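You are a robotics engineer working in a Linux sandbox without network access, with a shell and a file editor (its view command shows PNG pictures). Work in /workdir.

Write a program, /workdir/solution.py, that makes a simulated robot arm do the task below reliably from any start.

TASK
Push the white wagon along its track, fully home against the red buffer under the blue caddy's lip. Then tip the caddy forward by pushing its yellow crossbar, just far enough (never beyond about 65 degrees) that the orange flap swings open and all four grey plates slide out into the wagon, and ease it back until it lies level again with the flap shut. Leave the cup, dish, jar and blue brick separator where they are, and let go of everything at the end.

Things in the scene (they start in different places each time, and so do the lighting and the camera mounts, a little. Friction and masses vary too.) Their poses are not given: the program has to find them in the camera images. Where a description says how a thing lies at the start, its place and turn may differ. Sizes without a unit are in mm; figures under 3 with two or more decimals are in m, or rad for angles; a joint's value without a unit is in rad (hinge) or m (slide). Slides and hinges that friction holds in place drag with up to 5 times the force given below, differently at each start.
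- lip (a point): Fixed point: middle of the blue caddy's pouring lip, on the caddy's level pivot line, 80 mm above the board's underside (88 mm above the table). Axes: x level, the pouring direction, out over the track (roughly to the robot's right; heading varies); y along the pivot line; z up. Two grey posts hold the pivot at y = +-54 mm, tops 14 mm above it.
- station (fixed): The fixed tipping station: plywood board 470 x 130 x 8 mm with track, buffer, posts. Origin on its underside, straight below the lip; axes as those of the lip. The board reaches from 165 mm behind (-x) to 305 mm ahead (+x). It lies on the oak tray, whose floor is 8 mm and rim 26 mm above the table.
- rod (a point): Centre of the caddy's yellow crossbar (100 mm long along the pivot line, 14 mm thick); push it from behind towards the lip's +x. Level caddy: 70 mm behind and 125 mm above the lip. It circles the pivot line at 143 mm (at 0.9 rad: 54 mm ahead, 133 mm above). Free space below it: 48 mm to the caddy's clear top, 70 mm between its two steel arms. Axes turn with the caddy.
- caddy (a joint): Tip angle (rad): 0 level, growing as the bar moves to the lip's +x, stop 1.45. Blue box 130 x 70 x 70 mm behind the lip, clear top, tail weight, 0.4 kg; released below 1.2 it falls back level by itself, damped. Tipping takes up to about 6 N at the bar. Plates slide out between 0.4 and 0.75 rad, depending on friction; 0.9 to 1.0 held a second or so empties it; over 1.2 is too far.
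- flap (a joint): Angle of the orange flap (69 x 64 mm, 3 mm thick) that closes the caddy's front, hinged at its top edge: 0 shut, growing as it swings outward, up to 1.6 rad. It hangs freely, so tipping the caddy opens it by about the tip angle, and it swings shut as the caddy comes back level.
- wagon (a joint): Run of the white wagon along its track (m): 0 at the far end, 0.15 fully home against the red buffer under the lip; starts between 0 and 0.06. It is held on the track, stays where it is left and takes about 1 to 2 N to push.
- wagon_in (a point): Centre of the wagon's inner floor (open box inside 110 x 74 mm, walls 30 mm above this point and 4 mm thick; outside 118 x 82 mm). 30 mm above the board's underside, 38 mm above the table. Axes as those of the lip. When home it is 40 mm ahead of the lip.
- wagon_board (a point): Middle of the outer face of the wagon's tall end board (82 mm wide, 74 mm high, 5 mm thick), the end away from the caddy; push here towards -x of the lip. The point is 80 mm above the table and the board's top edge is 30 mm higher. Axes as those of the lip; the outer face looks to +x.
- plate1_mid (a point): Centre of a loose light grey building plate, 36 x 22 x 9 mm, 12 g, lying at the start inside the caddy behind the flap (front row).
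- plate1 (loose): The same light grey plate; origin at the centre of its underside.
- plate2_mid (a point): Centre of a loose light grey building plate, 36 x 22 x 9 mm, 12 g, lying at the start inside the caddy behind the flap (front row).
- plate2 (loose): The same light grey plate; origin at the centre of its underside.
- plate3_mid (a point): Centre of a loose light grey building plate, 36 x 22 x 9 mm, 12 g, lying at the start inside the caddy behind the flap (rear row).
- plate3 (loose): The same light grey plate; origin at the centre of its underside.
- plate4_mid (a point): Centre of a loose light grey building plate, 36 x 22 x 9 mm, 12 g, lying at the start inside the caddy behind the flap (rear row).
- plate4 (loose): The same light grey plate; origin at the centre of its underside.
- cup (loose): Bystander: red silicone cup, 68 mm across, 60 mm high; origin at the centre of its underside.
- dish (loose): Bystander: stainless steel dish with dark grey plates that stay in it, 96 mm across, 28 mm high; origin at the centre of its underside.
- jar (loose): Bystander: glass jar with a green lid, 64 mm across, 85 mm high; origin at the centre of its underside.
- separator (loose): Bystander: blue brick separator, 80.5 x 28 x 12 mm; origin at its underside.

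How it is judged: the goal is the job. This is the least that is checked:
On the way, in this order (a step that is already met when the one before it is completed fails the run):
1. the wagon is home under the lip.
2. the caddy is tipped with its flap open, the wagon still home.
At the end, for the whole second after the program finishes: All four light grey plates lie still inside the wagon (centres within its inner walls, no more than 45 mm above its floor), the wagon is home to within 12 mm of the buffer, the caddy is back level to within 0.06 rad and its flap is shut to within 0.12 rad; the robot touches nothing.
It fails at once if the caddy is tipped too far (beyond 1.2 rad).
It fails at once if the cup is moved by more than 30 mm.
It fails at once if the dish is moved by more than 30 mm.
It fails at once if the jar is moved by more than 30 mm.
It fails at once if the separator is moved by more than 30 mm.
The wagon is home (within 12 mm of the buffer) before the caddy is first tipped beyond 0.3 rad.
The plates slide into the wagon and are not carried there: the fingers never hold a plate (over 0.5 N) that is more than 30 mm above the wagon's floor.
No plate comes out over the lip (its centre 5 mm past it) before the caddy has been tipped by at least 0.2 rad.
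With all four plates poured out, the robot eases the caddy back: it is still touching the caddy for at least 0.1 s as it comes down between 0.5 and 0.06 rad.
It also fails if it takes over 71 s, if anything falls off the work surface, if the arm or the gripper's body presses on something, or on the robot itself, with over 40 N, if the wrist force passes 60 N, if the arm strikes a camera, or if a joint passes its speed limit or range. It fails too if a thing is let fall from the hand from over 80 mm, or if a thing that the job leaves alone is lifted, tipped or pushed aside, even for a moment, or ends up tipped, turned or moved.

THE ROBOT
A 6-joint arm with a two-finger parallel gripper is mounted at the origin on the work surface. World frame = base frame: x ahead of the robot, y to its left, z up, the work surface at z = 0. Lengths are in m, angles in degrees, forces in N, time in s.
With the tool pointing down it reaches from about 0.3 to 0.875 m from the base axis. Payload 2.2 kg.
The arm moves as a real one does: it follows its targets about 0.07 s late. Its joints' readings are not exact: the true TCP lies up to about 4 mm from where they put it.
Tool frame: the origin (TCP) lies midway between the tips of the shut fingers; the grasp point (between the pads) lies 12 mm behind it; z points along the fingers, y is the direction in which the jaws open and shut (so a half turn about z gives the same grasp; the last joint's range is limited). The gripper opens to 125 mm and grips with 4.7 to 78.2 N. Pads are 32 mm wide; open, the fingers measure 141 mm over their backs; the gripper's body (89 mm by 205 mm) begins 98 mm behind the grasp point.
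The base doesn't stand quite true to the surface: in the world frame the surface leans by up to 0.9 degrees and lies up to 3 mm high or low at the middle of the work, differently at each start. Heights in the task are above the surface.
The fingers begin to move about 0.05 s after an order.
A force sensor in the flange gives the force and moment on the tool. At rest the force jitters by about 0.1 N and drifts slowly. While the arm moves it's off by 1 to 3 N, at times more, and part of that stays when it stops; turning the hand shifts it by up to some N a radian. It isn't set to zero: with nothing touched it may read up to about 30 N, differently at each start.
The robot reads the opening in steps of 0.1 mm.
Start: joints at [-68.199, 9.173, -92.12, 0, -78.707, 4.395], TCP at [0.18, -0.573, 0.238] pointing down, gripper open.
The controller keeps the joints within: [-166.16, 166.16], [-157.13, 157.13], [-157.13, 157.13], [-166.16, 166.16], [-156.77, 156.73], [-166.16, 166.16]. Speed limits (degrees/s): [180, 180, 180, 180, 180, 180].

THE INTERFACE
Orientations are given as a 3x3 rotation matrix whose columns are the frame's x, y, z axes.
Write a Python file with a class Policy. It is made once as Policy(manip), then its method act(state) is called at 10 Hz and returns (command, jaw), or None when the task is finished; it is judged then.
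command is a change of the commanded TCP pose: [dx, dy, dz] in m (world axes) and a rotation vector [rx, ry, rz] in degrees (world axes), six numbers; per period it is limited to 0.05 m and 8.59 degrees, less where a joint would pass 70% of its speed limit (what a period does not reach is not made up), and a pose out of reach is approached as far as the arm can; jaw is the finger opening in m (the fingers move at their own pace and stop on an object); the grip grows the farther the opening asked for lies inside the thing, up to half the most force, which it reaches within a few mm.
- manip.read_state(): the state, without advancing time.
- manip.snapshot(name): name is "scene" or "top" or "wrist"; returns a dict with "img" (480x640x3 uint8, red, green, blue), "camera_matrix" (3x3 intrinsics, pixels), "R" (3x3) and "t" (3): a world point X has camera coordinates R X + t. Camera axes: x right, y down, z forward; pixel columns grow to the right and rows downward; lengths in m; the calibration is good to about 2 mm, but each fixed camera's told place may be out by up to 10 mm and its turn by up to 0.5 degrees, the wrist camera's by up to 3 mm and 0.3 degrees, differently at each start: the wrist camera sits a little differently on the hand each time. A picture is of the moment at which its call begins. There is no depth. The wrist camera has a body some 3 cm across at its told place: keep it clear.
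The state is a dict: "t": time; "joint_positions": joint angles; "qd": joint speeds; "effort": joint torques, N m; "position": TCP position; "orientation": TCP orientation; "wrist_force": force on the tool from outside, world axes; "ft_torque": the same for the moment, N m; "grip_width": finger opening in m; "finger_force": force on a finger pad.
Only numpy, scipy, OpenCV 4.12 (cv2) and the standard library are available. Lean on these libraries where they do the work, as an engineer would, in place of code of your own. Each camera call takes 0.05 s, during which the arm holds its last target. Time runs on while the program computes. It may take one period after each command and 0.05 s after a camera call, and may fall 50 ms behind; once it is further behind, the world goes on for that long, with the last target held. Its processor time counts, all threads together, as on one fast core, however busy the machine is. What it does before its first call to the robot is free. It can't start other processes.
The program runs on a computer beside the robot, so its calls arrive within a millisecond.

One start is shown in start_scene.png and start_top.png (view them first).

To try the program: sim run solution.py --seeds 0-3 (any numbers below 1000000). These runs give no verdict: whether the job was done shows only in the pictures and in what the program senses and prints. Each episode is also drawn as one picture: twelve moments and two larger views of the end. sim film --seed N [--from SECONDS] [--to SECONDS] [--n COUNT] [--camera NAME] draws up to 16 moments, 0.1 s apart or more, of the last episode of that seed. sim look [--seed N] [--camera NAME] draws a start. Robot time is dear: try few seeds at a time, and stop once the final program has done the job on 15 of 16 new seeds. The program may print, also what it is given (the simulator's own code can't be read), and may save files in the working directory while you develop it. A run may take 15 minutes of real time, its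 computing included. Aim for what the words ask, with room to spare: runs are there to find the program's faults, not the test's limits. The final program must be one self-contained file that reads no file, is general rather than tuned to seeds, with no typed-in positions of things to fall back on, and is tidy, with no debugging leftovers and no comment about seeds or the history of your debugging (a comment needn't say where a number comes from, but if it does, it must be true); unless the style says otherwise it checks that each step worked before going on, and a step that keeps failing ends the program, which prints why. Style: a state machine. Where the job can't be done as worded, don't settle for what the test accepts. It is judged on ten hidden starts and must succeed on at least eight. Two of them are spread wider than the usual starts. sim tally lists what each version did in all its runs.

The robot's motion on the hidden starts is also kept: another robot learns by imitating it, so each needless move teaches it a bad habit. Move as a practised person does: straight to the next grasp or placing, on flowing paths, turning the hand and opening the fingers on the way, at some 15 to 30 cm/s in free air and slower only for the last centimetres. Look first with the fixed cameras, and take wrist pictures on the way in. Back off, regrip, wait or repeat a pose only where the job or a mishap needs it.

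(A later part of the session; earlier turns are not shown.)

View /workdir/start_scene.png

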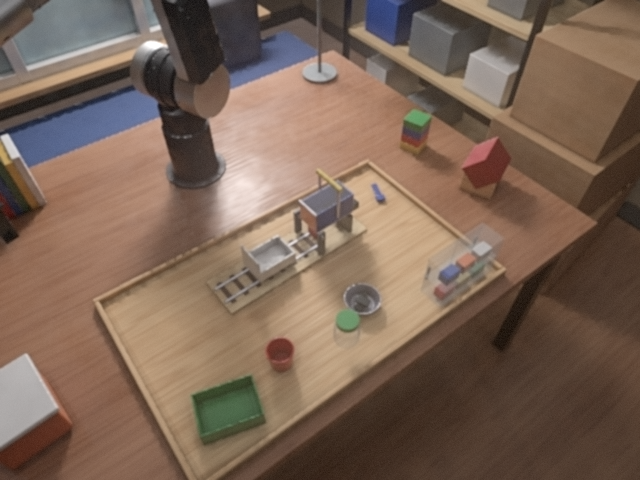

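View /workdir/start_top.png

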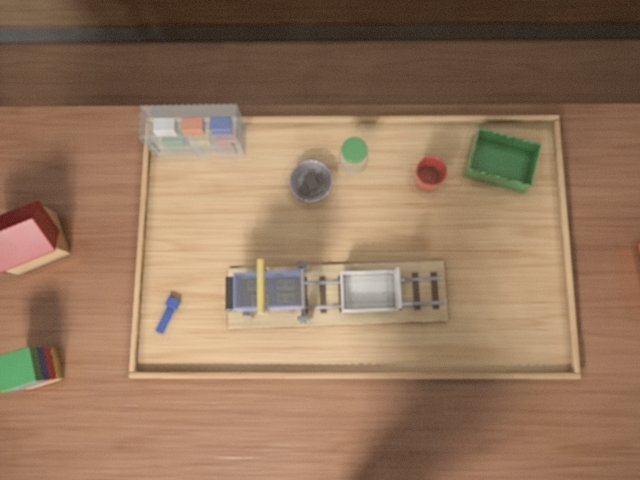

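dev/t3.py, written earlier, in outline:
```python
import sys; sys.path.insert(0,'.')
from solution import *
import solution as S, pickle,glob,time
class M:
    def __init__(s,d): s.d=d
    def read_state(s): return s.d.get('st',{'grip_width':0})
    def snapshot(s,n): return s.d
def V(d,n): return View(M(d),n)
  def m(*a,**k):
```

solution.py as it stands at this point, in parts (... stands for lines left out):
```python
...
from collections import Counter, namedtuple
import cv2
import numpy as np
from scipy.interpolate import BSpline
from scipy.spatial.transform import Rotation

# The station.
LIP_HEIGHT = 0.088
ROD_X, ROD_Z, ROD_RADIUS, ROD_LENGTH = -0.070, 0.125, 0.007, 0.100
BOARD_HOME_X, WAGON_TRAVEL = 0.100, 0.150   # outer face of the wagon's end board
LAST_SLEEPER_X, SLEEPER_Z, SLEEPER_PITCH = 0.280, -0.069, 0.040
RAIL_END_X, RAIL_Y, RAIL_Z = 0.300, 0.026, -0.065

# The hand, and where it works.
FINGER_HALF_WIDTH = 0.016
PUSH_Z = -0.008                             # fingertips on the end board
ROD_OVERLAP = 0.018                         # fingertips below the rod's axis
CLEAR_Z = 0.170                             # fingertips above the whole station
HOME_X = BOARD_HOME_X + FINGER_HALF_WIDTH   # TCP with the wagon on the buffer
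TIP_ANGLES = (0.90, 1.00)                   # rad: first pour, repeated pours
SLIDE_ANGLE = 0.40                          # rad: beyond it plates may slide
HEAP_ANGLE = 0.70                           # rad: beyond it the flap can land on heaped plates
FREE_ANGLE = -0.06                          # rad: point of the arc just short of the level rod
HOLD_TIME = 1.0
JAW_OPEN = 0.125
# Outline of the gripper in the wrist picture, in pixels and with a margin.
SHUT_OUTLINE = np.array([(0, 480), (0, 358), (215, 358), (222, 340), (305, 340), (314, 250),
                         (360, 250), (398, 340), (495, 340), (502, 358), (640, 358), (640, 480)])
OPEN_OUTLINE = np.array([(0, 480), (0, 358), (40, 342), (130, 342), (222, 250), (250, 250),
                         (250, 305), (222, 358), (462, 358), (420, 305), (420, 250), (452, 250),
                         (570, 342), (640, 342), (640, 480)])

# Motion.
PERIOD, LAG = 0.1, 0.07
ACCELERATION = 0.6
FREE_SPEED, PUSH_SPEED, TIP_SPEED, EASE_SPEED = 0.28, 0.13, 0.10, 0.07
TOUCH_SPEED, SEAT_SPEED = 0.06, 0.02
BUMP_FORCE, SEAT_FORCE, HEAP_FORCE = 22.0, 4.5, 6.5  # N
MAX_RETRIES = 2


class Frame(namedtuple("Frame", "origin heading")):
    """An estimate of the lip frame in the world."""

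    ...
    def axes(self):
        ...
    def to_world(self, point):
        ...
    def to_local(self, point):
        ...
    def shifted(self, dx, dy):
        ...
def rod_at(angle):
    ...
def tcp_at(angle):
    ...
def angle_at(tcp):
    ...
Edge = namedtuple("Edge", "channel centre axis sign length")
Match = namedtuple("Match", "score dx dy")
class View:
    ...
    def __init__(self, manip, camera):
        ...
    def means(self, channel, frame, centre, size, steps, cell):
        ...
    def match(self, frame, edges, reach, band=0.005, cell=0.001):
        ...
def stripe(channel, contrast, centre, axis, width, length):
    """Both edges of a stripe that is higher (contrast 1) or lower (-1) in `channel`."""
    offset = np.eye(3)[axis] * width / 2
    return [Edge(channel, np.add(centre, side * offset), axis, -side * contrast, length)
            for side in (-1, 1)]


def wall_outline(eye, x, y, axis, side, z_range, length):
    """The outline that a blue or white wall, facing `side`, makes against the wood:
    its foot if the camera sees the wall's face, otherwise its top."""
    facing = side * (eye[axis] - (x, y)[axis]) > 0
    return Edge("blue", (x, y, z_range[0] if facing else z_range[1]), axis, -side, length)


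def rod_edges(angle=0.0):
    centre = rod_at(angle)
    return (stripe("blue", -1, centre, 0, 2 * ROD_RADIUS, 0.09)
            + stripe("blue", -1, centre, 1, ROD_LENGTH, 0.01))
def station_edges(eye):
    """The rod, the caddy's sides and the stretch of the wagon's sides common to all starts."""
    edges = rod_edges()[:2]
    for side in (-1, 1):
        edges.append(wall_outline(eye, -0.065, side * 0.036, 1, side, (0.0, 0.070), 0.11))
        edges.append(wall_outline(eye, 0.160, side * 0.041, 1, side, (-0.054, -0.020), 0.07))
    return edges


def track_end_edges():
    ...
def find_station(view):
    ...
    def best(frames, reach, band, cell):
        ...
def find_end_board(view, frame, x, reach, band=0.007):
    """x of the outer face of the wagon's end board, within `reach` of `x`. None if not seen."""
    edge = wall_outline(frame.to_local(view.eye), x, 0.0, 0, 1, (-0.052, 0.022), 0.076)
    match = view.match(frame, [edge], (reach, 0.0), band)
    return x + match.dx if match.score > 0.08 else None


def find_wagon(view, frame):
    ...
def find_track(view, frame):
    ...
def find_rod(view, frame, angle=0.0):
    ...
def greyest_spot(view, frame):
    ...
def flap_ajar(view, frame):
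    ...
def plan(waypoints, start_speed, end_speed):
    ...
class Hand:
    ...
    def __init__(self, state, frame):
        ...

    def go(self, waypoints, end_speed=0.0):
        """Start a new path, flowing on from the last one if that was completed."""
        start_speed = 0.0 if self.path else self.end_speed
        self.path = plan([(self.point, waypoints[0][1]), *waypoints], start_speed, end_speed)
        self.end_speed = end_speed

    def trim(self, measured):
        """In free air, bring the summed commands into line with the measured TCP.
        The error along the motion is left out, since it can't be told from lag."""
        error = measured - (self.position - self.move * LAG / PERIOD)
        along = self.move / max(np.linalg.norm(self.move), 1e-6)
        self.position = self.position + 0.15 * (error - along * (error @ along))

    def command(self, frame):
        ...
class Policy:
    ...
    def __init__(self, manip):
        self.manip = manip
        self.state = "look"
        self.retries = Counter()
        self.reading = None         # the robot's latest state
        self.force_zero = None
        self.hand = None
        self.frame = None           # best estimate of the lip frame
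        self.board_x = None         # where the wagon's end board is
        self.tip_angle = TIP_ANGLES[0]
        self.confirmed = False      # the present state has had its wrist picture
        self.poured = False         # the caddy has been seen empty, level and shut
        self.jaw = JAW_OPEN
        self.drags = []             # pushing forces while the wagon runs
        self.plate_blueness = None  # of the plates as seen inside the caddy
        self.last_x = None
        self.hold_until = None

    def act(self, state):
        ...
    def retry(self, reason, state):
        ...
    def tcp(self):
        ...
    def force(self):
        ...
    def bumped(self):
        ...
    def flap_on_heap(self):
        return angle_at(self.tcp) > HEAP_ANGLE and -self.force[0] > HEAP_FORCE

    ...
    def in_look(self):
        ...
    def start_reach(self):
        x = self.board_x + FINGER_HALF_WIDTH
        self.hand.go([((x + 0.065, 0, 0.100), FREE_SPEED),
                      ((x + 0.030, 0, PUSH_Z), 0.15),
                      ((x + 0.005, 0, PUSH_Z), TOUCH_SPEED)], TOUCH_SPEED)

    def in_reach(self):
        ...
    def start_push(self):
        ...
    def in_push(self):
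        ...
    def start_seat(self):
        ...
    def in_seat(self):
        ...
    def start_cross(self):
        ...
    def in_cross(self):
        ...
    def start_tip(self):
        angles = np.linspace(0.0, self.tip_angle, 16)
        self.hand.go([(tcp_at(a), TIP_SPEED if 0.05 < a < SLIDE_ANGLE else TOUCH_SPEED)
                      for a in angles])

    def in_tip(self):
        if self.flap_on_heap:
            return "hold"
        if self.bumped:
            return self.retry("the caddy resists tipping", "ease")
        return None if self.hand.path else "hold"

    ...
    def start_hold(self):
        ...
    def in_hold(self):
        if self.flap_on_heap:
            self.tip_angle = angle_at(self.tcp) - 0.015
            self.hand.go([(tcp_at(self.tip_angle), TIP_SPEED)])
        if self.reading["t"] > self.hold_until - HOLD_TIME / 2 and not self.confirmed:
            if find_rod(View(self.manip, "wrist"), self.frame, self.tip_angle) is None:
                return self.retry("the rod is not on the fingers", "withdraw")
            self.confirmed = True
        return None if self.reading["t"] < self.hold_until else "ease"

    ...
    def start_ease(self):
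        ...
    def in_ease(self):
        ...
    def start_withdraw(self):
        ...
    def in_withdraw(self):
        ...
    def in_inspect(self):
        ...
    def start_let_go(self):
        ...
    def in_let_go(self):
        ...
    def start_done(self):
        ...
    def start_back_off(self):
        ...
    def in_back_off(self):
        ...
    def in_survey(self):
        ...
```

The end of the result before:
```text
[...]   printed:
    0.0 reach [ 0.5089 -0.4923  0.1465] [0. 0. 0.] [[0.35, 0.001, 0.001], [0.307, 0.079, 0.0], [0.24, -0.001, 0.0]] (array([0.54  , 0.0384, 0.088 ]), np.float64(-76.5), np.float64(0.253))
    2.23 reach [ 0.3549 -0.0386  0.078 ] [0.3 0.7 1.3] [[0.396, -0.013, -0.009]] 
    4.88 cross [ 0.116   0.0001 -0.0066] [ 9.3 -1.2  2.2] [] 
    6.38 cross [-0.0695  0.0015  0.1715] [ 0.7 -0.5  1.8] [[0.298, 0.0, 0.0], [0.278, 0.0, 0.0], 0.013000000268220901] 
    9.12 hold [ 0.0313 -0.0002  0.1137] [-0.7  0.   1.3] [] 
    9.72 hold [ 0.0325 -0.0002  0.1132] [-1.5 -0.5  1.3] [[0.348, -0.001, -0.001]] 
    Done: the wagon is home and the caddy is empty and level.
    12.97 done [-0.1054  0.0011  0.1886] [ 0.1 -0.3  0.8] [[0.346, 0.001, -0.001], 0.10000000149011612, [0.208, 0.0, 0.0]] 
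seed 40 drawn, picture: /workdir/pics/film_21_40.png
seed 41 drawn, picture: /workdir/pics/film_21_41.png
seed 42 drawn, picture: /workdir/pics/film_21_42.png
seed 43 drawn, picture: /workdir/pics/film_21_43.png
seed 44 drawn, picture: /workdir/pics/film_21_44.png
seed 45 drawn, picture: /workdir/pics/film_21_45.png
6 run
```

```bash
cd /workdir; cat > dev/t8.py <<'E'
import pickle,glob,numpy as np,sys,cv2
sys.path.insert(0,'dev')
from t3 import *
np.set_printoptions(precision=4,suppress=True,linewidth=200)
cols=[]
for f in sorted(glob.glob('data/r_*'))[-int(sys.argv[1]):]:
    log,shots=pickle.load(open(f,'rb'))
    if any(l[1]=='let_go' for l in log) and len(log)<175:
        for l in log:
            if l[1] in('tip','hold'): print(round(l[0]['t'],2),l[1],round(angle_at(l[4]),2),l[5].round(1))
    h=[s for s in shots if s['tag']=='hold'][0]; i=[s for s in shots if s['tag']=='inspect'][0]; sc=shots[-2]
    X=Frame(*sc['frame']).to_world([.03,0,0]); u=sc['camera_matrix']@(sc['R']@X+sc['t']); u=(u[:2]/u[2]).astype(int)
    z=lambda a:cv2.resize(a[...,::-1],(260,300),interpolation=cv2.INTER_CUBIC)
    cols.append(np.vstack([z(h['img'][150:300,275:405]),z(i['img'][10:160,275:405]),z(sc['img'][u[1]-45:u[1]+45,u[0]-39:u[0]+39])]))
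cv2.imwrite('pics/m.png',np.hstack(cols))
E
python3 dev/t8.py 7; sim film --seed 43 --from 8.2 --to 9.7 --n 16 --camera wrist
```

View /workdir/pics/m.png

View /workdir/pics/part_2_43.png

```text
7.23 tip -0.1 [-1.2 -1.2 -1. ]
7.33 tip -0.03 [-0.3 -0.1 -1. ]
7.43 tip 0.01 [-0.7 -1.  -1. ]
7.53 tip 0.05 [-4.4  0.1 -2.9]
7.63 tip 0.12 [-4.6 -0.6 -1.3]
7.73 tip 0.19 [-4.5 -1.7  1.1]
7.83 tip 0.26 [-4.3 -2.3  0.6]
7.93 tip 0.33 [-4.4 -2.   3.1]
8.03 tip 0.4 [-4.7 -2.2  4.5]
8.13 tip 0.45 [-5.  -1.4  3.4]
8.23 tip 0.49 [-3.9 -0.3  3.8]
8.33 tip 0.53 [-4.2 -0.   2.9]
8.43 tip 0.57 [-3.4  0.2  3.4]
8.53 tip 0.61 [-3.  -0.5  0.8]
8.63 tip 0.65 [-3.9  1.9  1.8]
8.73 tip 0.68 [-9.4  0.4  5.7]
8.83 tip 0.72 [-0.7  0.1  2.2]
8.93 tip 0.78 [-3.5  0.3  2. ]
9.03 tip 0.82 [-2.  1.  2.]
9.13 tip 0.86 [-1.9 -0.2  2.7]
9.23 hold 0.9 [-1.   0.3  1.2]
9.33 hold 0.91 [-0.9 -0.4  0.8]
9.43 hold 0.91 [-2.  -1.2  1.3]
9.53 hold 0.91 [-1.6 -1.3  1.1]
9.63 hold 0.91 [-1.5 -1.   0.8]
9.73 hold 0.91 [-2.  -1.   0.7]
9.83 hold 0.91 [-1.9 -1.2  0.7]
9.98 hold 0.9 [-1.9 -1.3  0.7]
10.08 hold 0.9 [-1.9 -1.8  0.3]
10.18 hold 0.9 [-2.1 -1.5  0.3]
picture: /workdir/pics/part_2_43.png
```

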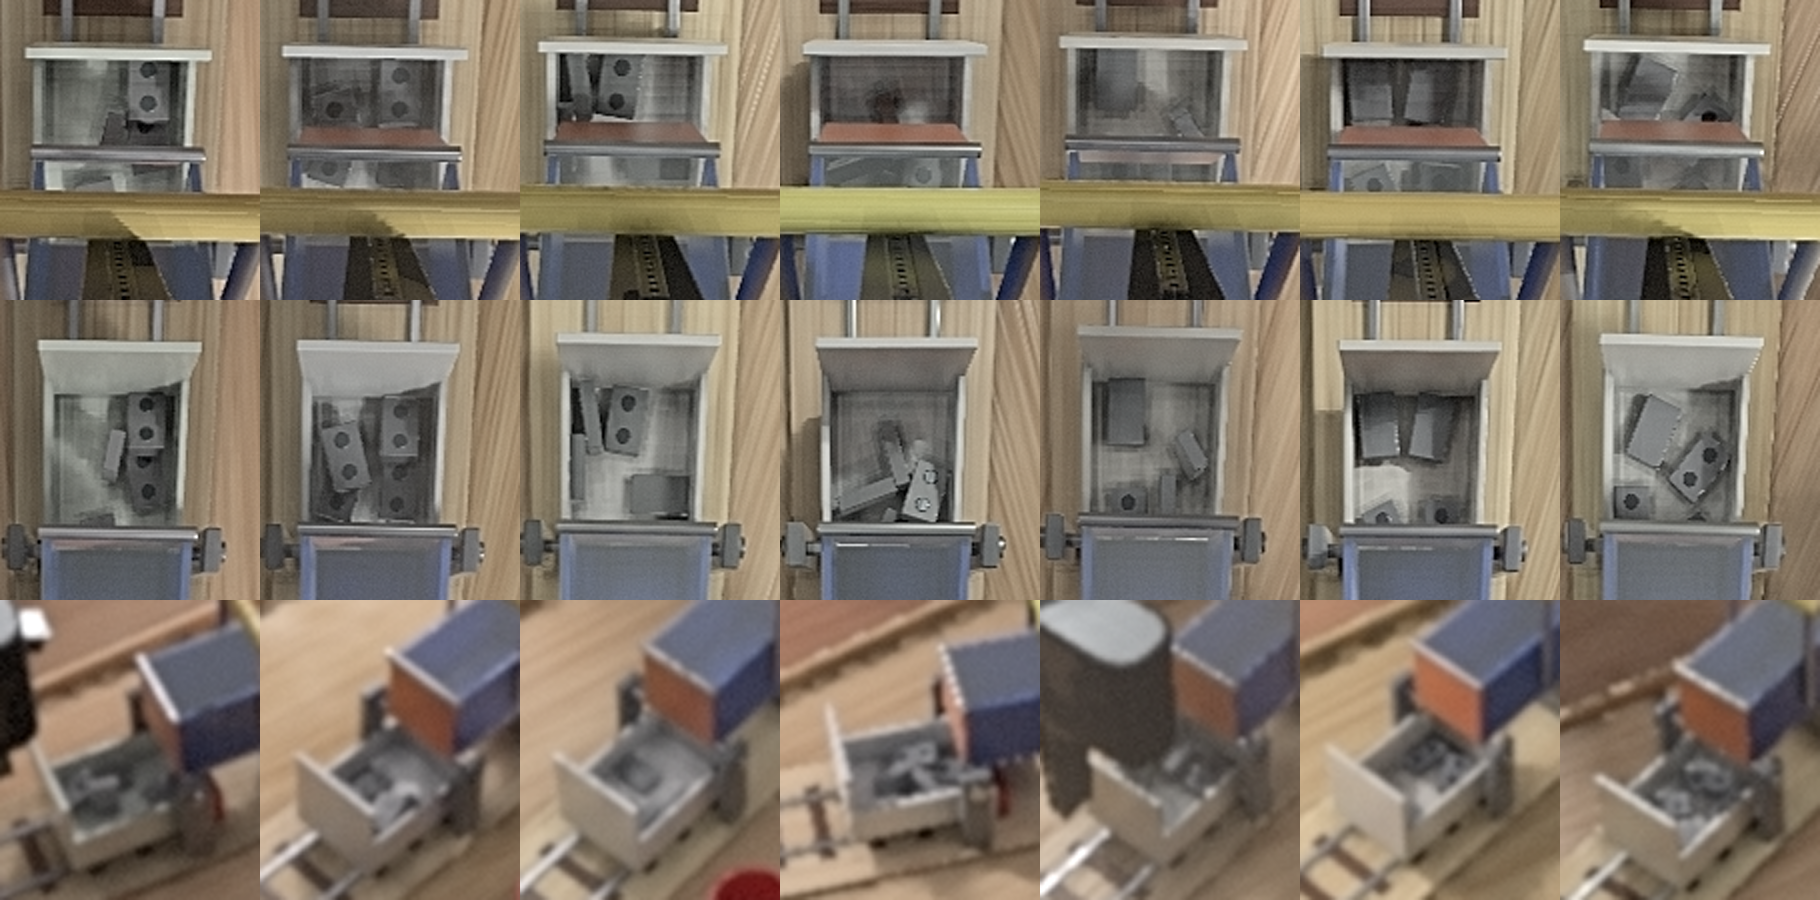

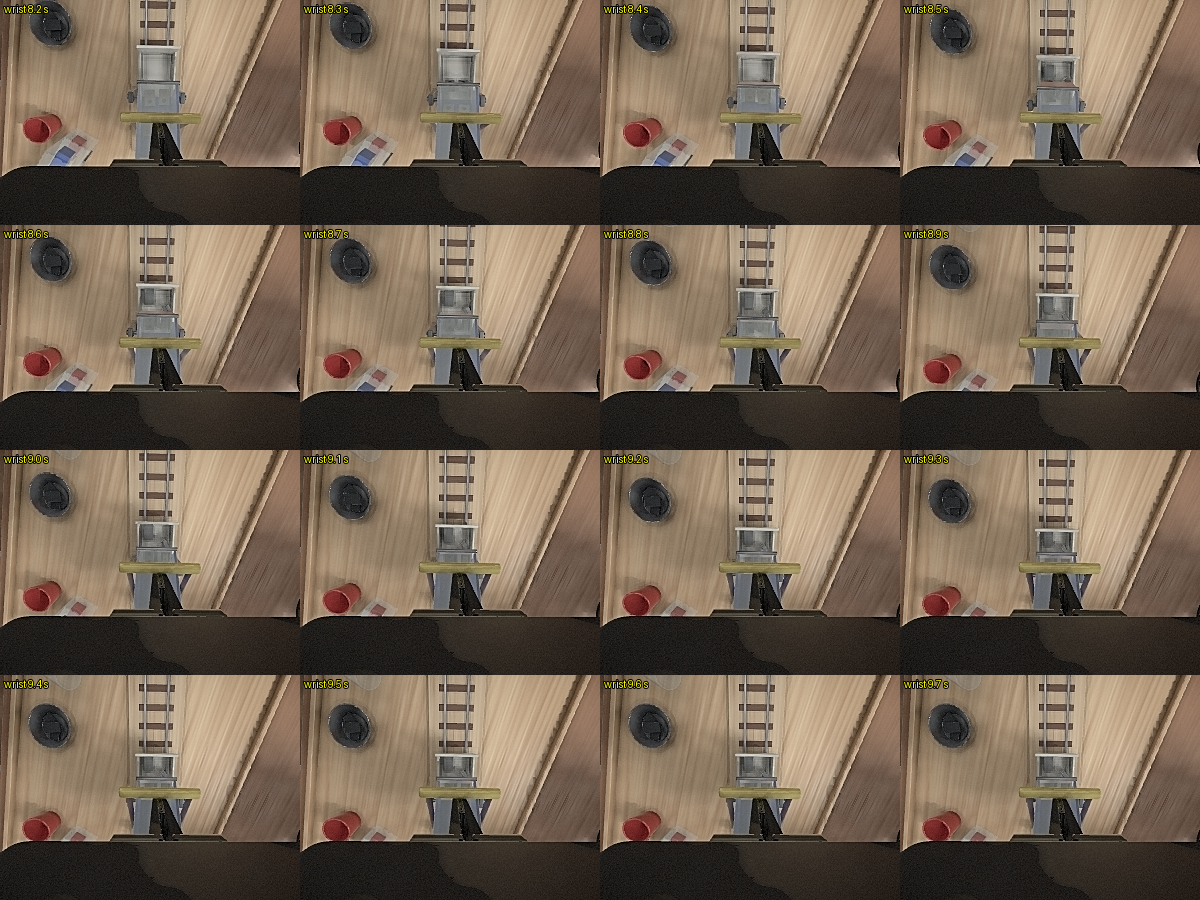

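```bash
cd /workdir; python3 - <<'E'
s=open('solution.py').read()
def rep(a,b):
    global s
    assert s.count(a)==1,a
    s=s.replace(a,b)
rep("HEAP_ANGLE = 0.70                           # rad: beyond it the flap can land on heaped plates","HEAP_ANGLE = 0.62                           # rad: beyond it the flap can land on a poured plate")
rep("TOUCH_SPEED, SEAT_SPEED = 0.06, 0.02","TOUCH_SPEED, POUR_SPEED, SEAT_SPEED = 0.06, 0.04, 0.02")
rep("22.0, 4.5, 6.5","22.0, 4.5, 3.0")
rep('''        self.hand.go([(tcp_at(a), TIP_SPEED if 0.05 < a < SLIDE_ANGLE else TOUCH_SPEED)
                      for a in angles])
''','''        speeds = np.interp(angles, [0.0, 0.1, SLIDE_ANGLE, HEAP_ANGLE],
                           [TOUCH_SPEED, TIP_SPEED, TIP_SPEED, POUR_SPEED])
        self.hand.go([(tcp_at(a), speed) for a, speed in zip(angles, speeds)])
        self.tip_forces = []
''')
rep('''        if self.flap_on_heap:
            return "hold"
''','''        if SLIDE_ANGLE < angle_at(self.tcp) <= HEAP_ANGLE:
            self.tip_forces.append(-self.force[0])
        if self.flap_on_heap:
            return "hold"
''')
rep('''        return angle_at(self.tcp) > HEAP_ANGLE and -self.force[0] > HEAP_FORCE
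''','''        """The caddy gets lighter as it tips, so a rising force means the flap has met a plate."""
        return (angle_at(self.tcp) > HEAP_ANGLE
                and -self.force[0] > np.median(self.tip_forces) + HEAP_FORCE)
''')
rep('''            self.hand.go([(tcp_at(self.tip_angle), TIP_SPEED)])
''','''            self.hand.stop_at(tcp_at(self.tip_angle))
''')
rep('''    def trim(self''','''    def stop_at(self, point):
        """Drop the present path for a point close by."""
        self.path, self.end_speed = [point], 0.0

    def trim(self''')
rep('''        self.plate_blueness = None ''','''        self.tip_forces = []        # pushing forces before the flap can reach any plate
        self.plate_blueness = None ''')
rep('''    edge = wall_outline(frame.to_local(view.eye), x, 0.0, 0, 1, (-0.052, 0.022), 0.076)
    match = view.match(frame, [edge],''','''    top_edge = Edge("blue", (x, 0.0, BOARD_TOP_Z), 0, -1, 0.076)
    match = view.match(frame, [top_edge],''')
rep("LAST_SLEEPER_X, SLEEPER_Z,","BOARD_TOP_Z = 0.022\nLAST_SLEEPER_X, SLEEPER_Z,")
rep('''def wall_outline(eye, x, y, axis, side, z_range, length):
    """The outline that a blue or white wall, facing `side`, makes against the wood:
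    its foot if the camera sees the wall's face, otherwise its top."""
    facing = side * (eye[axis] - (x, y)[axis]) > 0
    return Edge("blue", (x, y, z_range[0] if facing else z_range[1]), axis, -side, length)
''','''def side_wall(eye, x, y, foot, top, length):
    """The outline that a blue or white side wall makes against the wood:
    its foot if the camera sees the wall's outer face, otherwise its top."""
    side = np.sign(y)
    return Edge("blue", (x, y, foot if side * (eye[1] - y) > 0 else top), 1, -side, length)
''')
rep("wall_outline(eye, -0.065, side * 0.036, 1, side, (0.0, 0.070), 0.11)","side_wall(eye, -0.065, side * 0.036, 0.0, 0.070, 0.11)")
rep("wall_outline(eye, 0.160, side * 0.041, 1, side, (-0.054, -0.020), 0.07)","side_wall(eye, 0.160, side * 0.041, -0.054, -0.020, 0.07)")
rep("x = self.board_x + FINGER_HALF_WIDTH","x = max(self.board_x, BOARD_HOME_X) + FINGER_HALF_WIDTH")
open('solution.py','w').write(s)
E
cat > dev/t9.py <<'E'
import pickle,glob,numpy as np,sys
sys.path.insert(0,'dev')
from t3 import *
for f in sorted(glob.glob('data/r_*')):
    log,shots=pickle.load(open(f,'rb'))
    v=V(shots[0],'top'); fr=find_station(v); bx=find_wagon(v,fr)
    T=[(angle_at(l[4]),-l[5][0]) for l in log if l[1] in('tip','hold')]
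    ref=np.median([b for a,b in T if .4<a<=.62]); ex=max(b for a,b in T if a>.62)-ref
    E=[(angle_at(l[4]),-l[5][0]) for l in log if l[1]=='ease']
    free=np.median([-l[5][0] for l in log if l[1]=='withdraw'])
    out=[]
    for s in shots:
        if s['tag']=='survey': v=V(s,'wrist'); out.append(find_wagon(v,find_track(v,Frame(*s['frame']))))
    print(round(bx,3),'ref',round(ref,1),'excess',round(ex,1),'ease contact N',round(np.median([b for a,b in E if .06<a<.5])-free,1),out)
E
python3 dev/t9.py; cat solution.py dev/wrap.py > dev/logged.py;  sim run dev/logged.py --seeds 43,25,46 | grep -v -E ' (push|seat|tip|ease|withdraw) '
```

```text
0.198 ref 2.8 excess -0.0 ease contact N 1.0 []
0.22 ref 4.4 excess -0.8 ease contact N 1.4 []
0.231 ref 2.6 excess -0.6 ease contact N 1.8 []
0.199 ref 4.0 excess 7.0 ease contact N 1.9 []
0.207 ref 4.6 excess -0.9 ease contact N 1.6 []
0.236 ref 4.1 excess -0.9 ease contact N 1.5 []
0.231 ref 2.0 excess 0.1 ease contact N 1.4 []
0.246 ref 5.0 excess -2.1 ease contact N 1.8 []
0.229 ref 4.4 excess -1.2 ease contact N 2.3 []
0.199 ref 3.7 excess 5.2 ease contact N 1.7 [None, None, None]
0.22 ref 3.9 excess -0.6 ease contact N 2.1 [np.float64(0.155)]
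0.199 ref 3.7 excess -0.6 ease contact N 1.2 [np.float64(0.09699999999999999)]
0.204 ref 2.9 excess 0.1 ease contact N 1.5 []
0.22 ref 3.8 excess -0.5 ease contact N 1.5 []
0.232 ref 3.2 excess 2.2 ease contact N 1.3 []
0.249 ref 3.9 excess 5.5 ease contact N 0.8 []
0.253 ref 3.8 excess -0.6 ease contact N 1.1 []
0.192 ref 3.2 excess -0.1 ease contact N 1.8 []
seed 43: ran (18.53 s, 0.08 s of it while the program computed)
  peaks (forces smoothed over 0.04 s; joint_speed as a share of its limit): {'wrist_N': 9.29, 'joint_speed': 0.17}
  printed:
    0.0 reach [ 0.4696 -0.4973  0.1503] [0. 0. 0.] [[0.318, 0.001, 0.003], [0.327, 0.077, 0.0], [0.21, -0.003, 0.0]] (array([0.5391, 0.0104, 0.088 ]), np.float64(-75.0), np.float64(0.249))
    2.13 reach [ 0.3325 -0.0538  0.0802] [ 1.  -1.6  0.1] [[0.31, 0.004, 0.0]] 
    4.98 cross [ 0.116  0.    -0.007] [ 7.7 -0.6 -1.1] [] 
    6.48 cross [-0.0714  0.0033  0.1716] [-0.1 -0.1  0.2] [[0.303, 0.001, -0.002], [0.244, 0.003, 0.0], -0.00800000037997961] 
    9.53 hold [ 0.0308 -0.0002  0.1134] [-1.1 -1.1  1.2] [] 
    10.13 hold [ 0.0321 -0.0001  0.1128] [-1.7 -0.5  0.8] [[0.391, 0.002, -0.001]] 
    Trying again: the wagon has left the buffer.
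    13.38 reach [-0.1054  0.001   0.1882] [-0.4  0.   1. ] [[0.35, 0.003, -0.001], 0.02199999988079071, [0.232, 0.019, 0.0]] 
    16.43 let_go [ 0.116   0.0007 -0.0072] [ 7.9 -0.8 -2.6] [] 
    Done: the wagon is home and the caddy is empty and level.
    17.13 done [0.1468 0.0021 0.0427] [0.5 0.3 0.6] [] 
seed 25: ran (13.81 s, 0.06 s of it while the program computed)
  peaks (forces smoothed over 0.04 s; joint_speed as a share of its limit): {'wrist_N': 11.85, 'joint_speed': 0.25}
  printed:
    0.0 reach [ 0.511  -0.2748  0.1448] [0. 0. 0.] [[0.271, 0.002, 0.008], [0.304, 0.024, 0.0], [0.22, 0.0, 0.0]] (array([ 0.5008, -0.085 ,  0.088 ]), np.float64(-95.5), np.float64(0.199))
    1.51 reach [ 0.3174 -0.0539  0.0901] [-0.3 -0.8  1.5] [[0.373, -0.003, 0.006]] 
    3.96 cross [ 0.116   0.0003 -0.0057] [10.6 -0.4 -1.6] [] 
    5.46 cross [-0.0709 -0.0017  0.1707] [-0.6  1.4 -0.5] [[0.394, 0.001, 0.002], [0.394, 0.0, 0.0], -0.0020000000949949026] 
    8.51 hold [0.0311 0.0007 0.1143] [-1.9 -0.6  1.1] [] 
    9.11 hold [0.0324 0.0005 0.1135] [-1.3 -0.2  1.1] [[0.4, -0.001, -0.001]] 
    Done: the wagon is home and the caddy is empty and level.
    12.36 done [-0.1053  0.0011  0.1888] [ 0.2 -0.1  1.2] [[0.393, 0.0, -0.001], 0.07500000298023224, [0.284, 0.001, 0.0]] 
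seed 46: ran (14.31 s, 0.06 s of it while the program computed)
  peaks (forces smoothed over 0.04 s; joint_speed as a share of its limit): {'wrist_N': 9.32, 'joint_speed': 0.2}
  printed:
    0.0 reach [ 0.5273 -0.3521  0.1449] [0. 0. 0.] [[0.335, 0.001, 0.0], [0.301, 0.046, 0.0], [0.237, 0.0, 0.0]] (array([ 0.4784, -0.0089,  0.088 ]), np.float64(-84.5), np.float64(0.221))
    1.81 reach [ 0.3242 -0.0425  0.083 ] [-1.3  0.6  1.3] [[0.367, -0.001, -0.004]] 
    4.46 cross [ 0.116 -0.    -0.006] [ 7.8  0.8 -1.5] [] 
    5.96 cross [-0.0729 -0.0001  0.1701] [-1.1 -1.8  0.5] [[0.299, 0.004, 0.0], [0.325, 0.0, 0.0], -0.01600000075995922] 
    9.01 hold [0.031  0.0005 0.1147] [-1.8 -1.   1. ] [] 
    9.61 hold [0.0324 0.0006 0.1137] [-1.5  0.1  1. ] [[0.325, 0.004, -0.001]] 
    Done: the wagon is home and the caddy is empty and level.
    12.86 done [-0.1053  0.0012  0.1888] [0.1 0.1 0.7] [[0.342, 0.002, 0.0], 0.0430000014603138, [0.287, 0.001, 0.0]] 
seed 25 drawn, picture: /workdir/pics/film_24_25.png
seed 43 drawn, picture: /workdir/pics/film_24_43.png
seed 46 drawn, picture: /workdir/pics/film_24_46.png
3 run
```

```bash
cd /workdir; sed -i 's/len(log)<175/len(log)<185/' dev/t8.py; python3 dev/t8.py 3; sim film --seed 43 --from 8.4 --to 9.5 --n 4 --camera wrist;  sim film --seed 43 --from 10.6 --to 12.8 --n 12 --camera wrist
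```

View /workdir/pics/m.png

View /workdir/pics/part_4_43.png

```text
7.23 tip -0.1 [-1.2 -1.2 -1. ]
7.33 tip -0.04 [-0.3 -0.1 -1.1]
7.43 tip 0.01 [-1.  -1.  -0.6]
7.53 tip 0.04 [-4.2  0.1 -2.9]
7.63 tip 0.1 [-4.8 -0.2 -1.7]
7.73 tip 0.17 [-4.4 -1.4  0.6]
7.83 tip 0.24 [-4.5 -2.   0.5]
7.93 tip 0.31 [-4.3 -1.6  2.4]
8.03 tip 0.38 [-5.9 -2.5  5.1]
8.13 tip 0.45 [-5.3 -1.5  3.6]
8.23 tip 0.51 [-3.1 -0.2  3.8]
8.33 tip 0.55 [-3.8  0.3  3.5]
8.43 tip 0.59 [-2.9  0.2  1.6]
8.53 tip 0.62 [-2.7 -0.6  0.5]
8.63 tip 0.65 [-3.4  1.4  1.1]
8.73 tip 0.68 [-3.2  0.4  1.3]
8.83 tip 0.71 [-2.  -0.   2.1]
8.93 tip 0.73 [-2.7  0.1  2.3]
9.03 tip 0.76 [-2.4  0.8  2. ]
9.13 tip 0.79 [-2.1 -0.3  2.5]
9.23 tip 0.81 [-2.4 -0.1  2. ]
9.33 tip 0.84 [-1.8 -0.5  1.7]
9.43 tip 0.87 [-1.7 -0.7  1.3]
9.53 hold 0.9 [-1.1 -1.1  1.2]
9.63 hold 0.91 [-0.7 -0.4  0.8]
9.73 hold 0.9 [-2.2 -0.6  1.4]
9.83 hold 0.91 [-1.7 -0.1  0.8]
9.93 hold 0.91 [-1.7 -0.2  0.7]
10.03 hold 0.9 [-2.  -0.5  0.8]
10.13 hold 0.91 [-1.7 -0.5  0.8]
10.28 hold 0.91 [-1.8 -0.6  0.3]
10.38 hold 0.91 [-1.8 -0.5  0.4]
10.48 hold 0.91 [-2.  -0.5  0.1]
picture: /workdir/pics/part_3_43.png
picture: /workdir/pics/part_4_43.png
```

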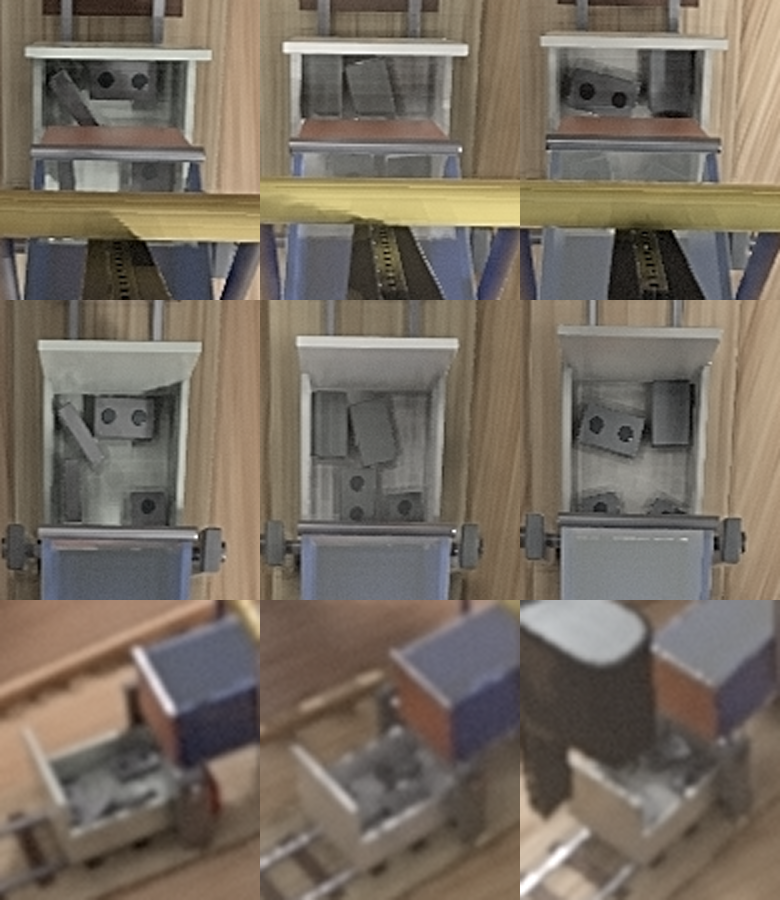

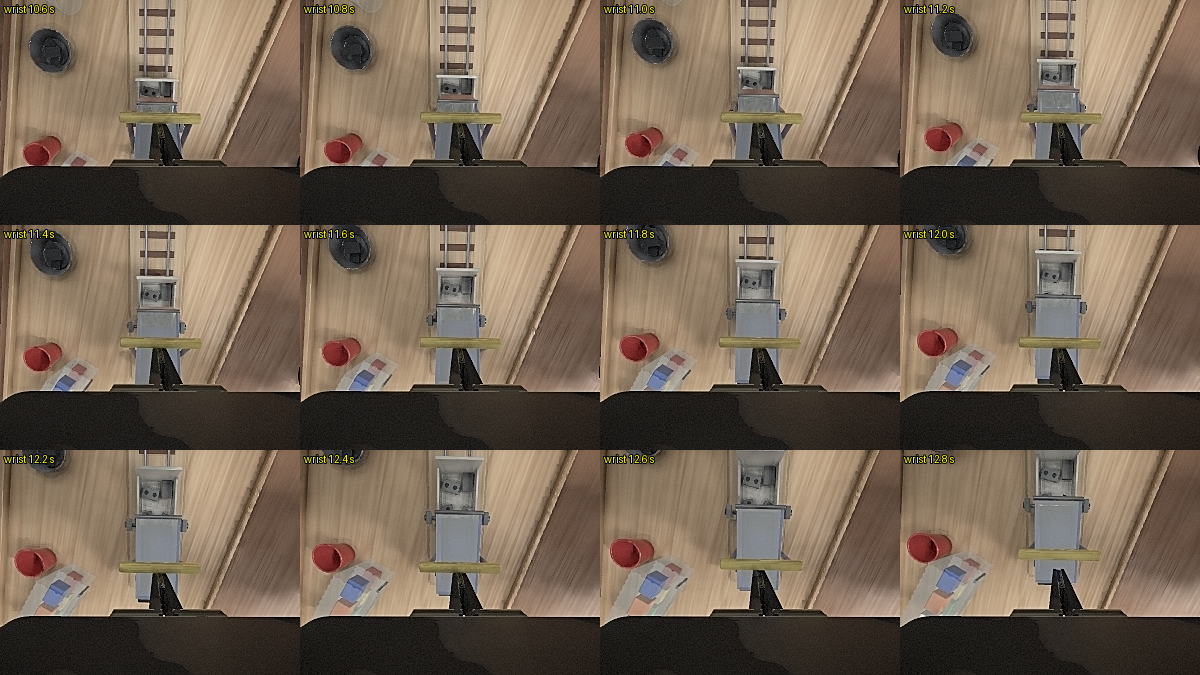

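```bash
cd /workdir; cat > dev/t10.py <<'E'
import pickle,glob,numpy as np,sys,cv2
sys.path.insert(0,'dev')
from t3 import *
np.set_printoptions(precision=2,suppress=True,linewidth=250)
rows=[]
for f in sorted(glob.glob('data/r_*'))[-9:]:
    log,shots=pickle.load(open(f,'rb')); ims=[]
    for s in shots:
        if s['tag'] in('cross','inspect'):
            v=V(s,'wrist'); fr=Frame(*s['frame']); r=find_rod(v,fr); fr=fr.shifted(r.dx,r.dy)
            print(s['tag'],v.means('blue',fr,(.11,0,.022),(.002,.076),np.array([12,0]),.002)[0])
            c=.001; K,R,t=v.K,v.R,v.t; A=fr.axes
            H=K@np.c_[R@A[:,0]*c/1.5,R@A[:,1]*c/1.5,R@fr.to_world([-.14,-.055,.022])+t]
            w=lambda im:cv2.warpPerspective(im,H,(450,165),flags=cv2.INTER_LINEAR|cv2.WARP_INVERSE_MAP)
            ims+=[w(s['img'][...,::-1].copy()),cv2.cvtColor(np.clip((w(v.layers['blue'][...,0].copy())+.4)*400,0,255).astype(np.uint8),cv2.COLOR_GRAY2BGR)]
    rows.append(np.hstack(ims[:4]))
cv2.imwrite('pics/m.png',np.vstack(rows))
E
python3 dev/t10.py
```

View /workdir/pics/m.png

```text
cross [-0.02 -0.02 -0.02 -0.02 -0.03 -0.02 -0.02 -0.03 -0.26 -0.15 -0.18 -0.19 -0.19 -0.19 -0.19 -0.19 -0.19 -0.18 -0.17 -0.24 -0.16 -0.15 -0.15 -0.16 -0.21]
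inspect [-0.02 -0.02 -0.02 -0.03 -0.02 -0.02 -0.02 -0.09 -0.17 -0.18 -0.19 -0.19 -0.19 -0.18 -0.18 -0.16 -0.19 -0.15 -0.15 -0.15 -0.15   nan   nan   nan   nan]
cross [-0.04 -0.04 -0.04 -0.04 -0.05 -0.05 -0.04 -0.03 -0.04 -0.27 -0.23 -0.18 -0.19 -0.19 -0.19 -0.19 -0.19 -0.19 -0.19 -0.19 -0.17 -0.27 -0.19 -0.19 -0.19]
inspect [-0.04 -0.04 -0.05 -0.05 -0.05 -0.06 -0.04 -0.04 -0.09 -0.16 -0.19 -0.19 -0.19 -0.19 -0.19 -0.19 -0.18 -0.22 -0.24 -0.19 -0.2    nan   nan   nan   nan]
cross [-0.06 -0.07 -0.08 -0.08 -0.04 -0.03 -0.03 -0.06 -0.14 -0.18 -0.17 -0.18 -0.18 -0.18 -0.18 -0.18 -0.18 -0.18 -0.17 -0.17 -0.27 -0.17 -0.17 -0.19 -0.22]
inspect [-0.07 -0.07 -0.08 -0.09 -0.09 -0.06 -0.03 -0.06 -0.15 -0.17 -0.18 -0.18 -0.17 -0.18 -0.17 -0.17 -0.15 -0.31 -0.17 -0.16 -0.17   nan   nan   nan   nan]
cross [-0.06 -0.06 -0.07 -0.07 -0.07 -0.06 -0.05 -0.06 -0.09 -0.18 -0.19 -0.19 -0.19 -0.19 -0.19 -0.19 -0.19 -0.19 -0.19 -0.19 -0.2  -0.22 -0.19 -0.2  -0.21]
inspect [-0.07 -0.08 -0.08 -0.08 -0.09 -0.07 -0.05 -0.08 -0.16 -0.19 -0.2  -0.2  -0.19 -0.19 -0.19 -0.19 -0.21 -0.24   nan   nan   nan   nan   nan   nan   nan]
cross [-0.1  -0.1  -0.1  -0.1  -0.1  -0.05 -0.05 -0.12 -0.26 -0.16 -0.19 -0.19 -0.19 -0.19 -0.19 -0.19 -0.19 -0.19 -0.17 -0.3  -0.19 -0.19 -0.19 -0.19 -0.27]
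inspect [-0.11 -0.11 -0.12 -0.13 -0.11 -0.05 -0.07 -0.15 -0.19 -0.19 -0.19 -0.19 -0.19 -0.19 -0.19 -0.16 -0.28 -0.19 -0.2  -0.19 -0.19   nan   nan   nan   nan]
cross [-0.05 -0.05 -0.05 -0.05 -0.04 -0.04 -0.05 -0.08 -0.19 -0.22 -0.21 -0.21 -0.21 -0.21 -0.21 -0.21 -0.21 -0.21 -0.21 -0.21 -0.25 -0.24 -0.24 -0.27 -0.26]
inspect [-0.05 -0.05 -0.05 -0.05 -0.05 -0.04 -0.05 -0.11 -0.19 -0.21 -0.21 -0.21 -0.21 -0.21 -0.21 -0.2  -0.26 -0.26 -0.22 -0.22   nan   nan   nan   nan   nan]
cross [-0.05 -0.05 -0.05 -0.05 -0.05 -0.04 -0.04 -0.12 -0.37 -0.18 -0.2  -0.2  -0.2  -0.2  -0.2  -0.2  -0.2  -0.2  -0.19 -0.25 -0.24 -0.23 -0.22 -0.23 -0.26]
inspect [-0.05 -0.05 -0.05 -0.06 -0.06 -0.05 -0.04 -0.05 -0.18 -0.2  -0.2  -0.2  -0.2  -0.2  -0.2  -0.2  -0.18 -0.3  -0.23 -0.21 -0.22 -0.21   nan   nan   nan]
cross [-0.04 -0.04 -0.04 -0.04 -0.04 -0.03 -0.03 -0.06 -0.23 -0.17 -0.19 -0.19 -0.19 -0.2  -0.19 -0.2  -0.2  -0.19 -0.19 -0.24 -0.2  -0.19 -0.19 -0.19 -0.22]
inspect [-0.04 -0.04 -0.04 -0.04 -0.04 -0.03 -0.03 -0.06 -0.17 -0.19 -0.19 -0.19 -0.19 -0.19 -0.19 -0.19 -0.17 -0.27 -0.19 -0.18 -0.19   nan   nan   nan   nan]
cross [-0.06 -0.06 -0.07 -0.07 -0.07 -0.06 -0.05 -0.06 -0.09 -0.18 -0.19 -0.19 -0.19 -0.19 -0.19 -0.19 -0.19 -0.19 -0.19 -0.19 -0.2  -0.22 -0.19 -0.2  -0.21]
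inspect [-0.07 -0.07 -0.08 -0.08 -0.08 -0.08 -0.06 -0.06 -0.12 -0.18 -0.19 -0.2  -0.2  -0.19 -0.19 -0.19 -0.18 -0.48 -0.21   nan   nan   nan   nan   nan   nan]
```

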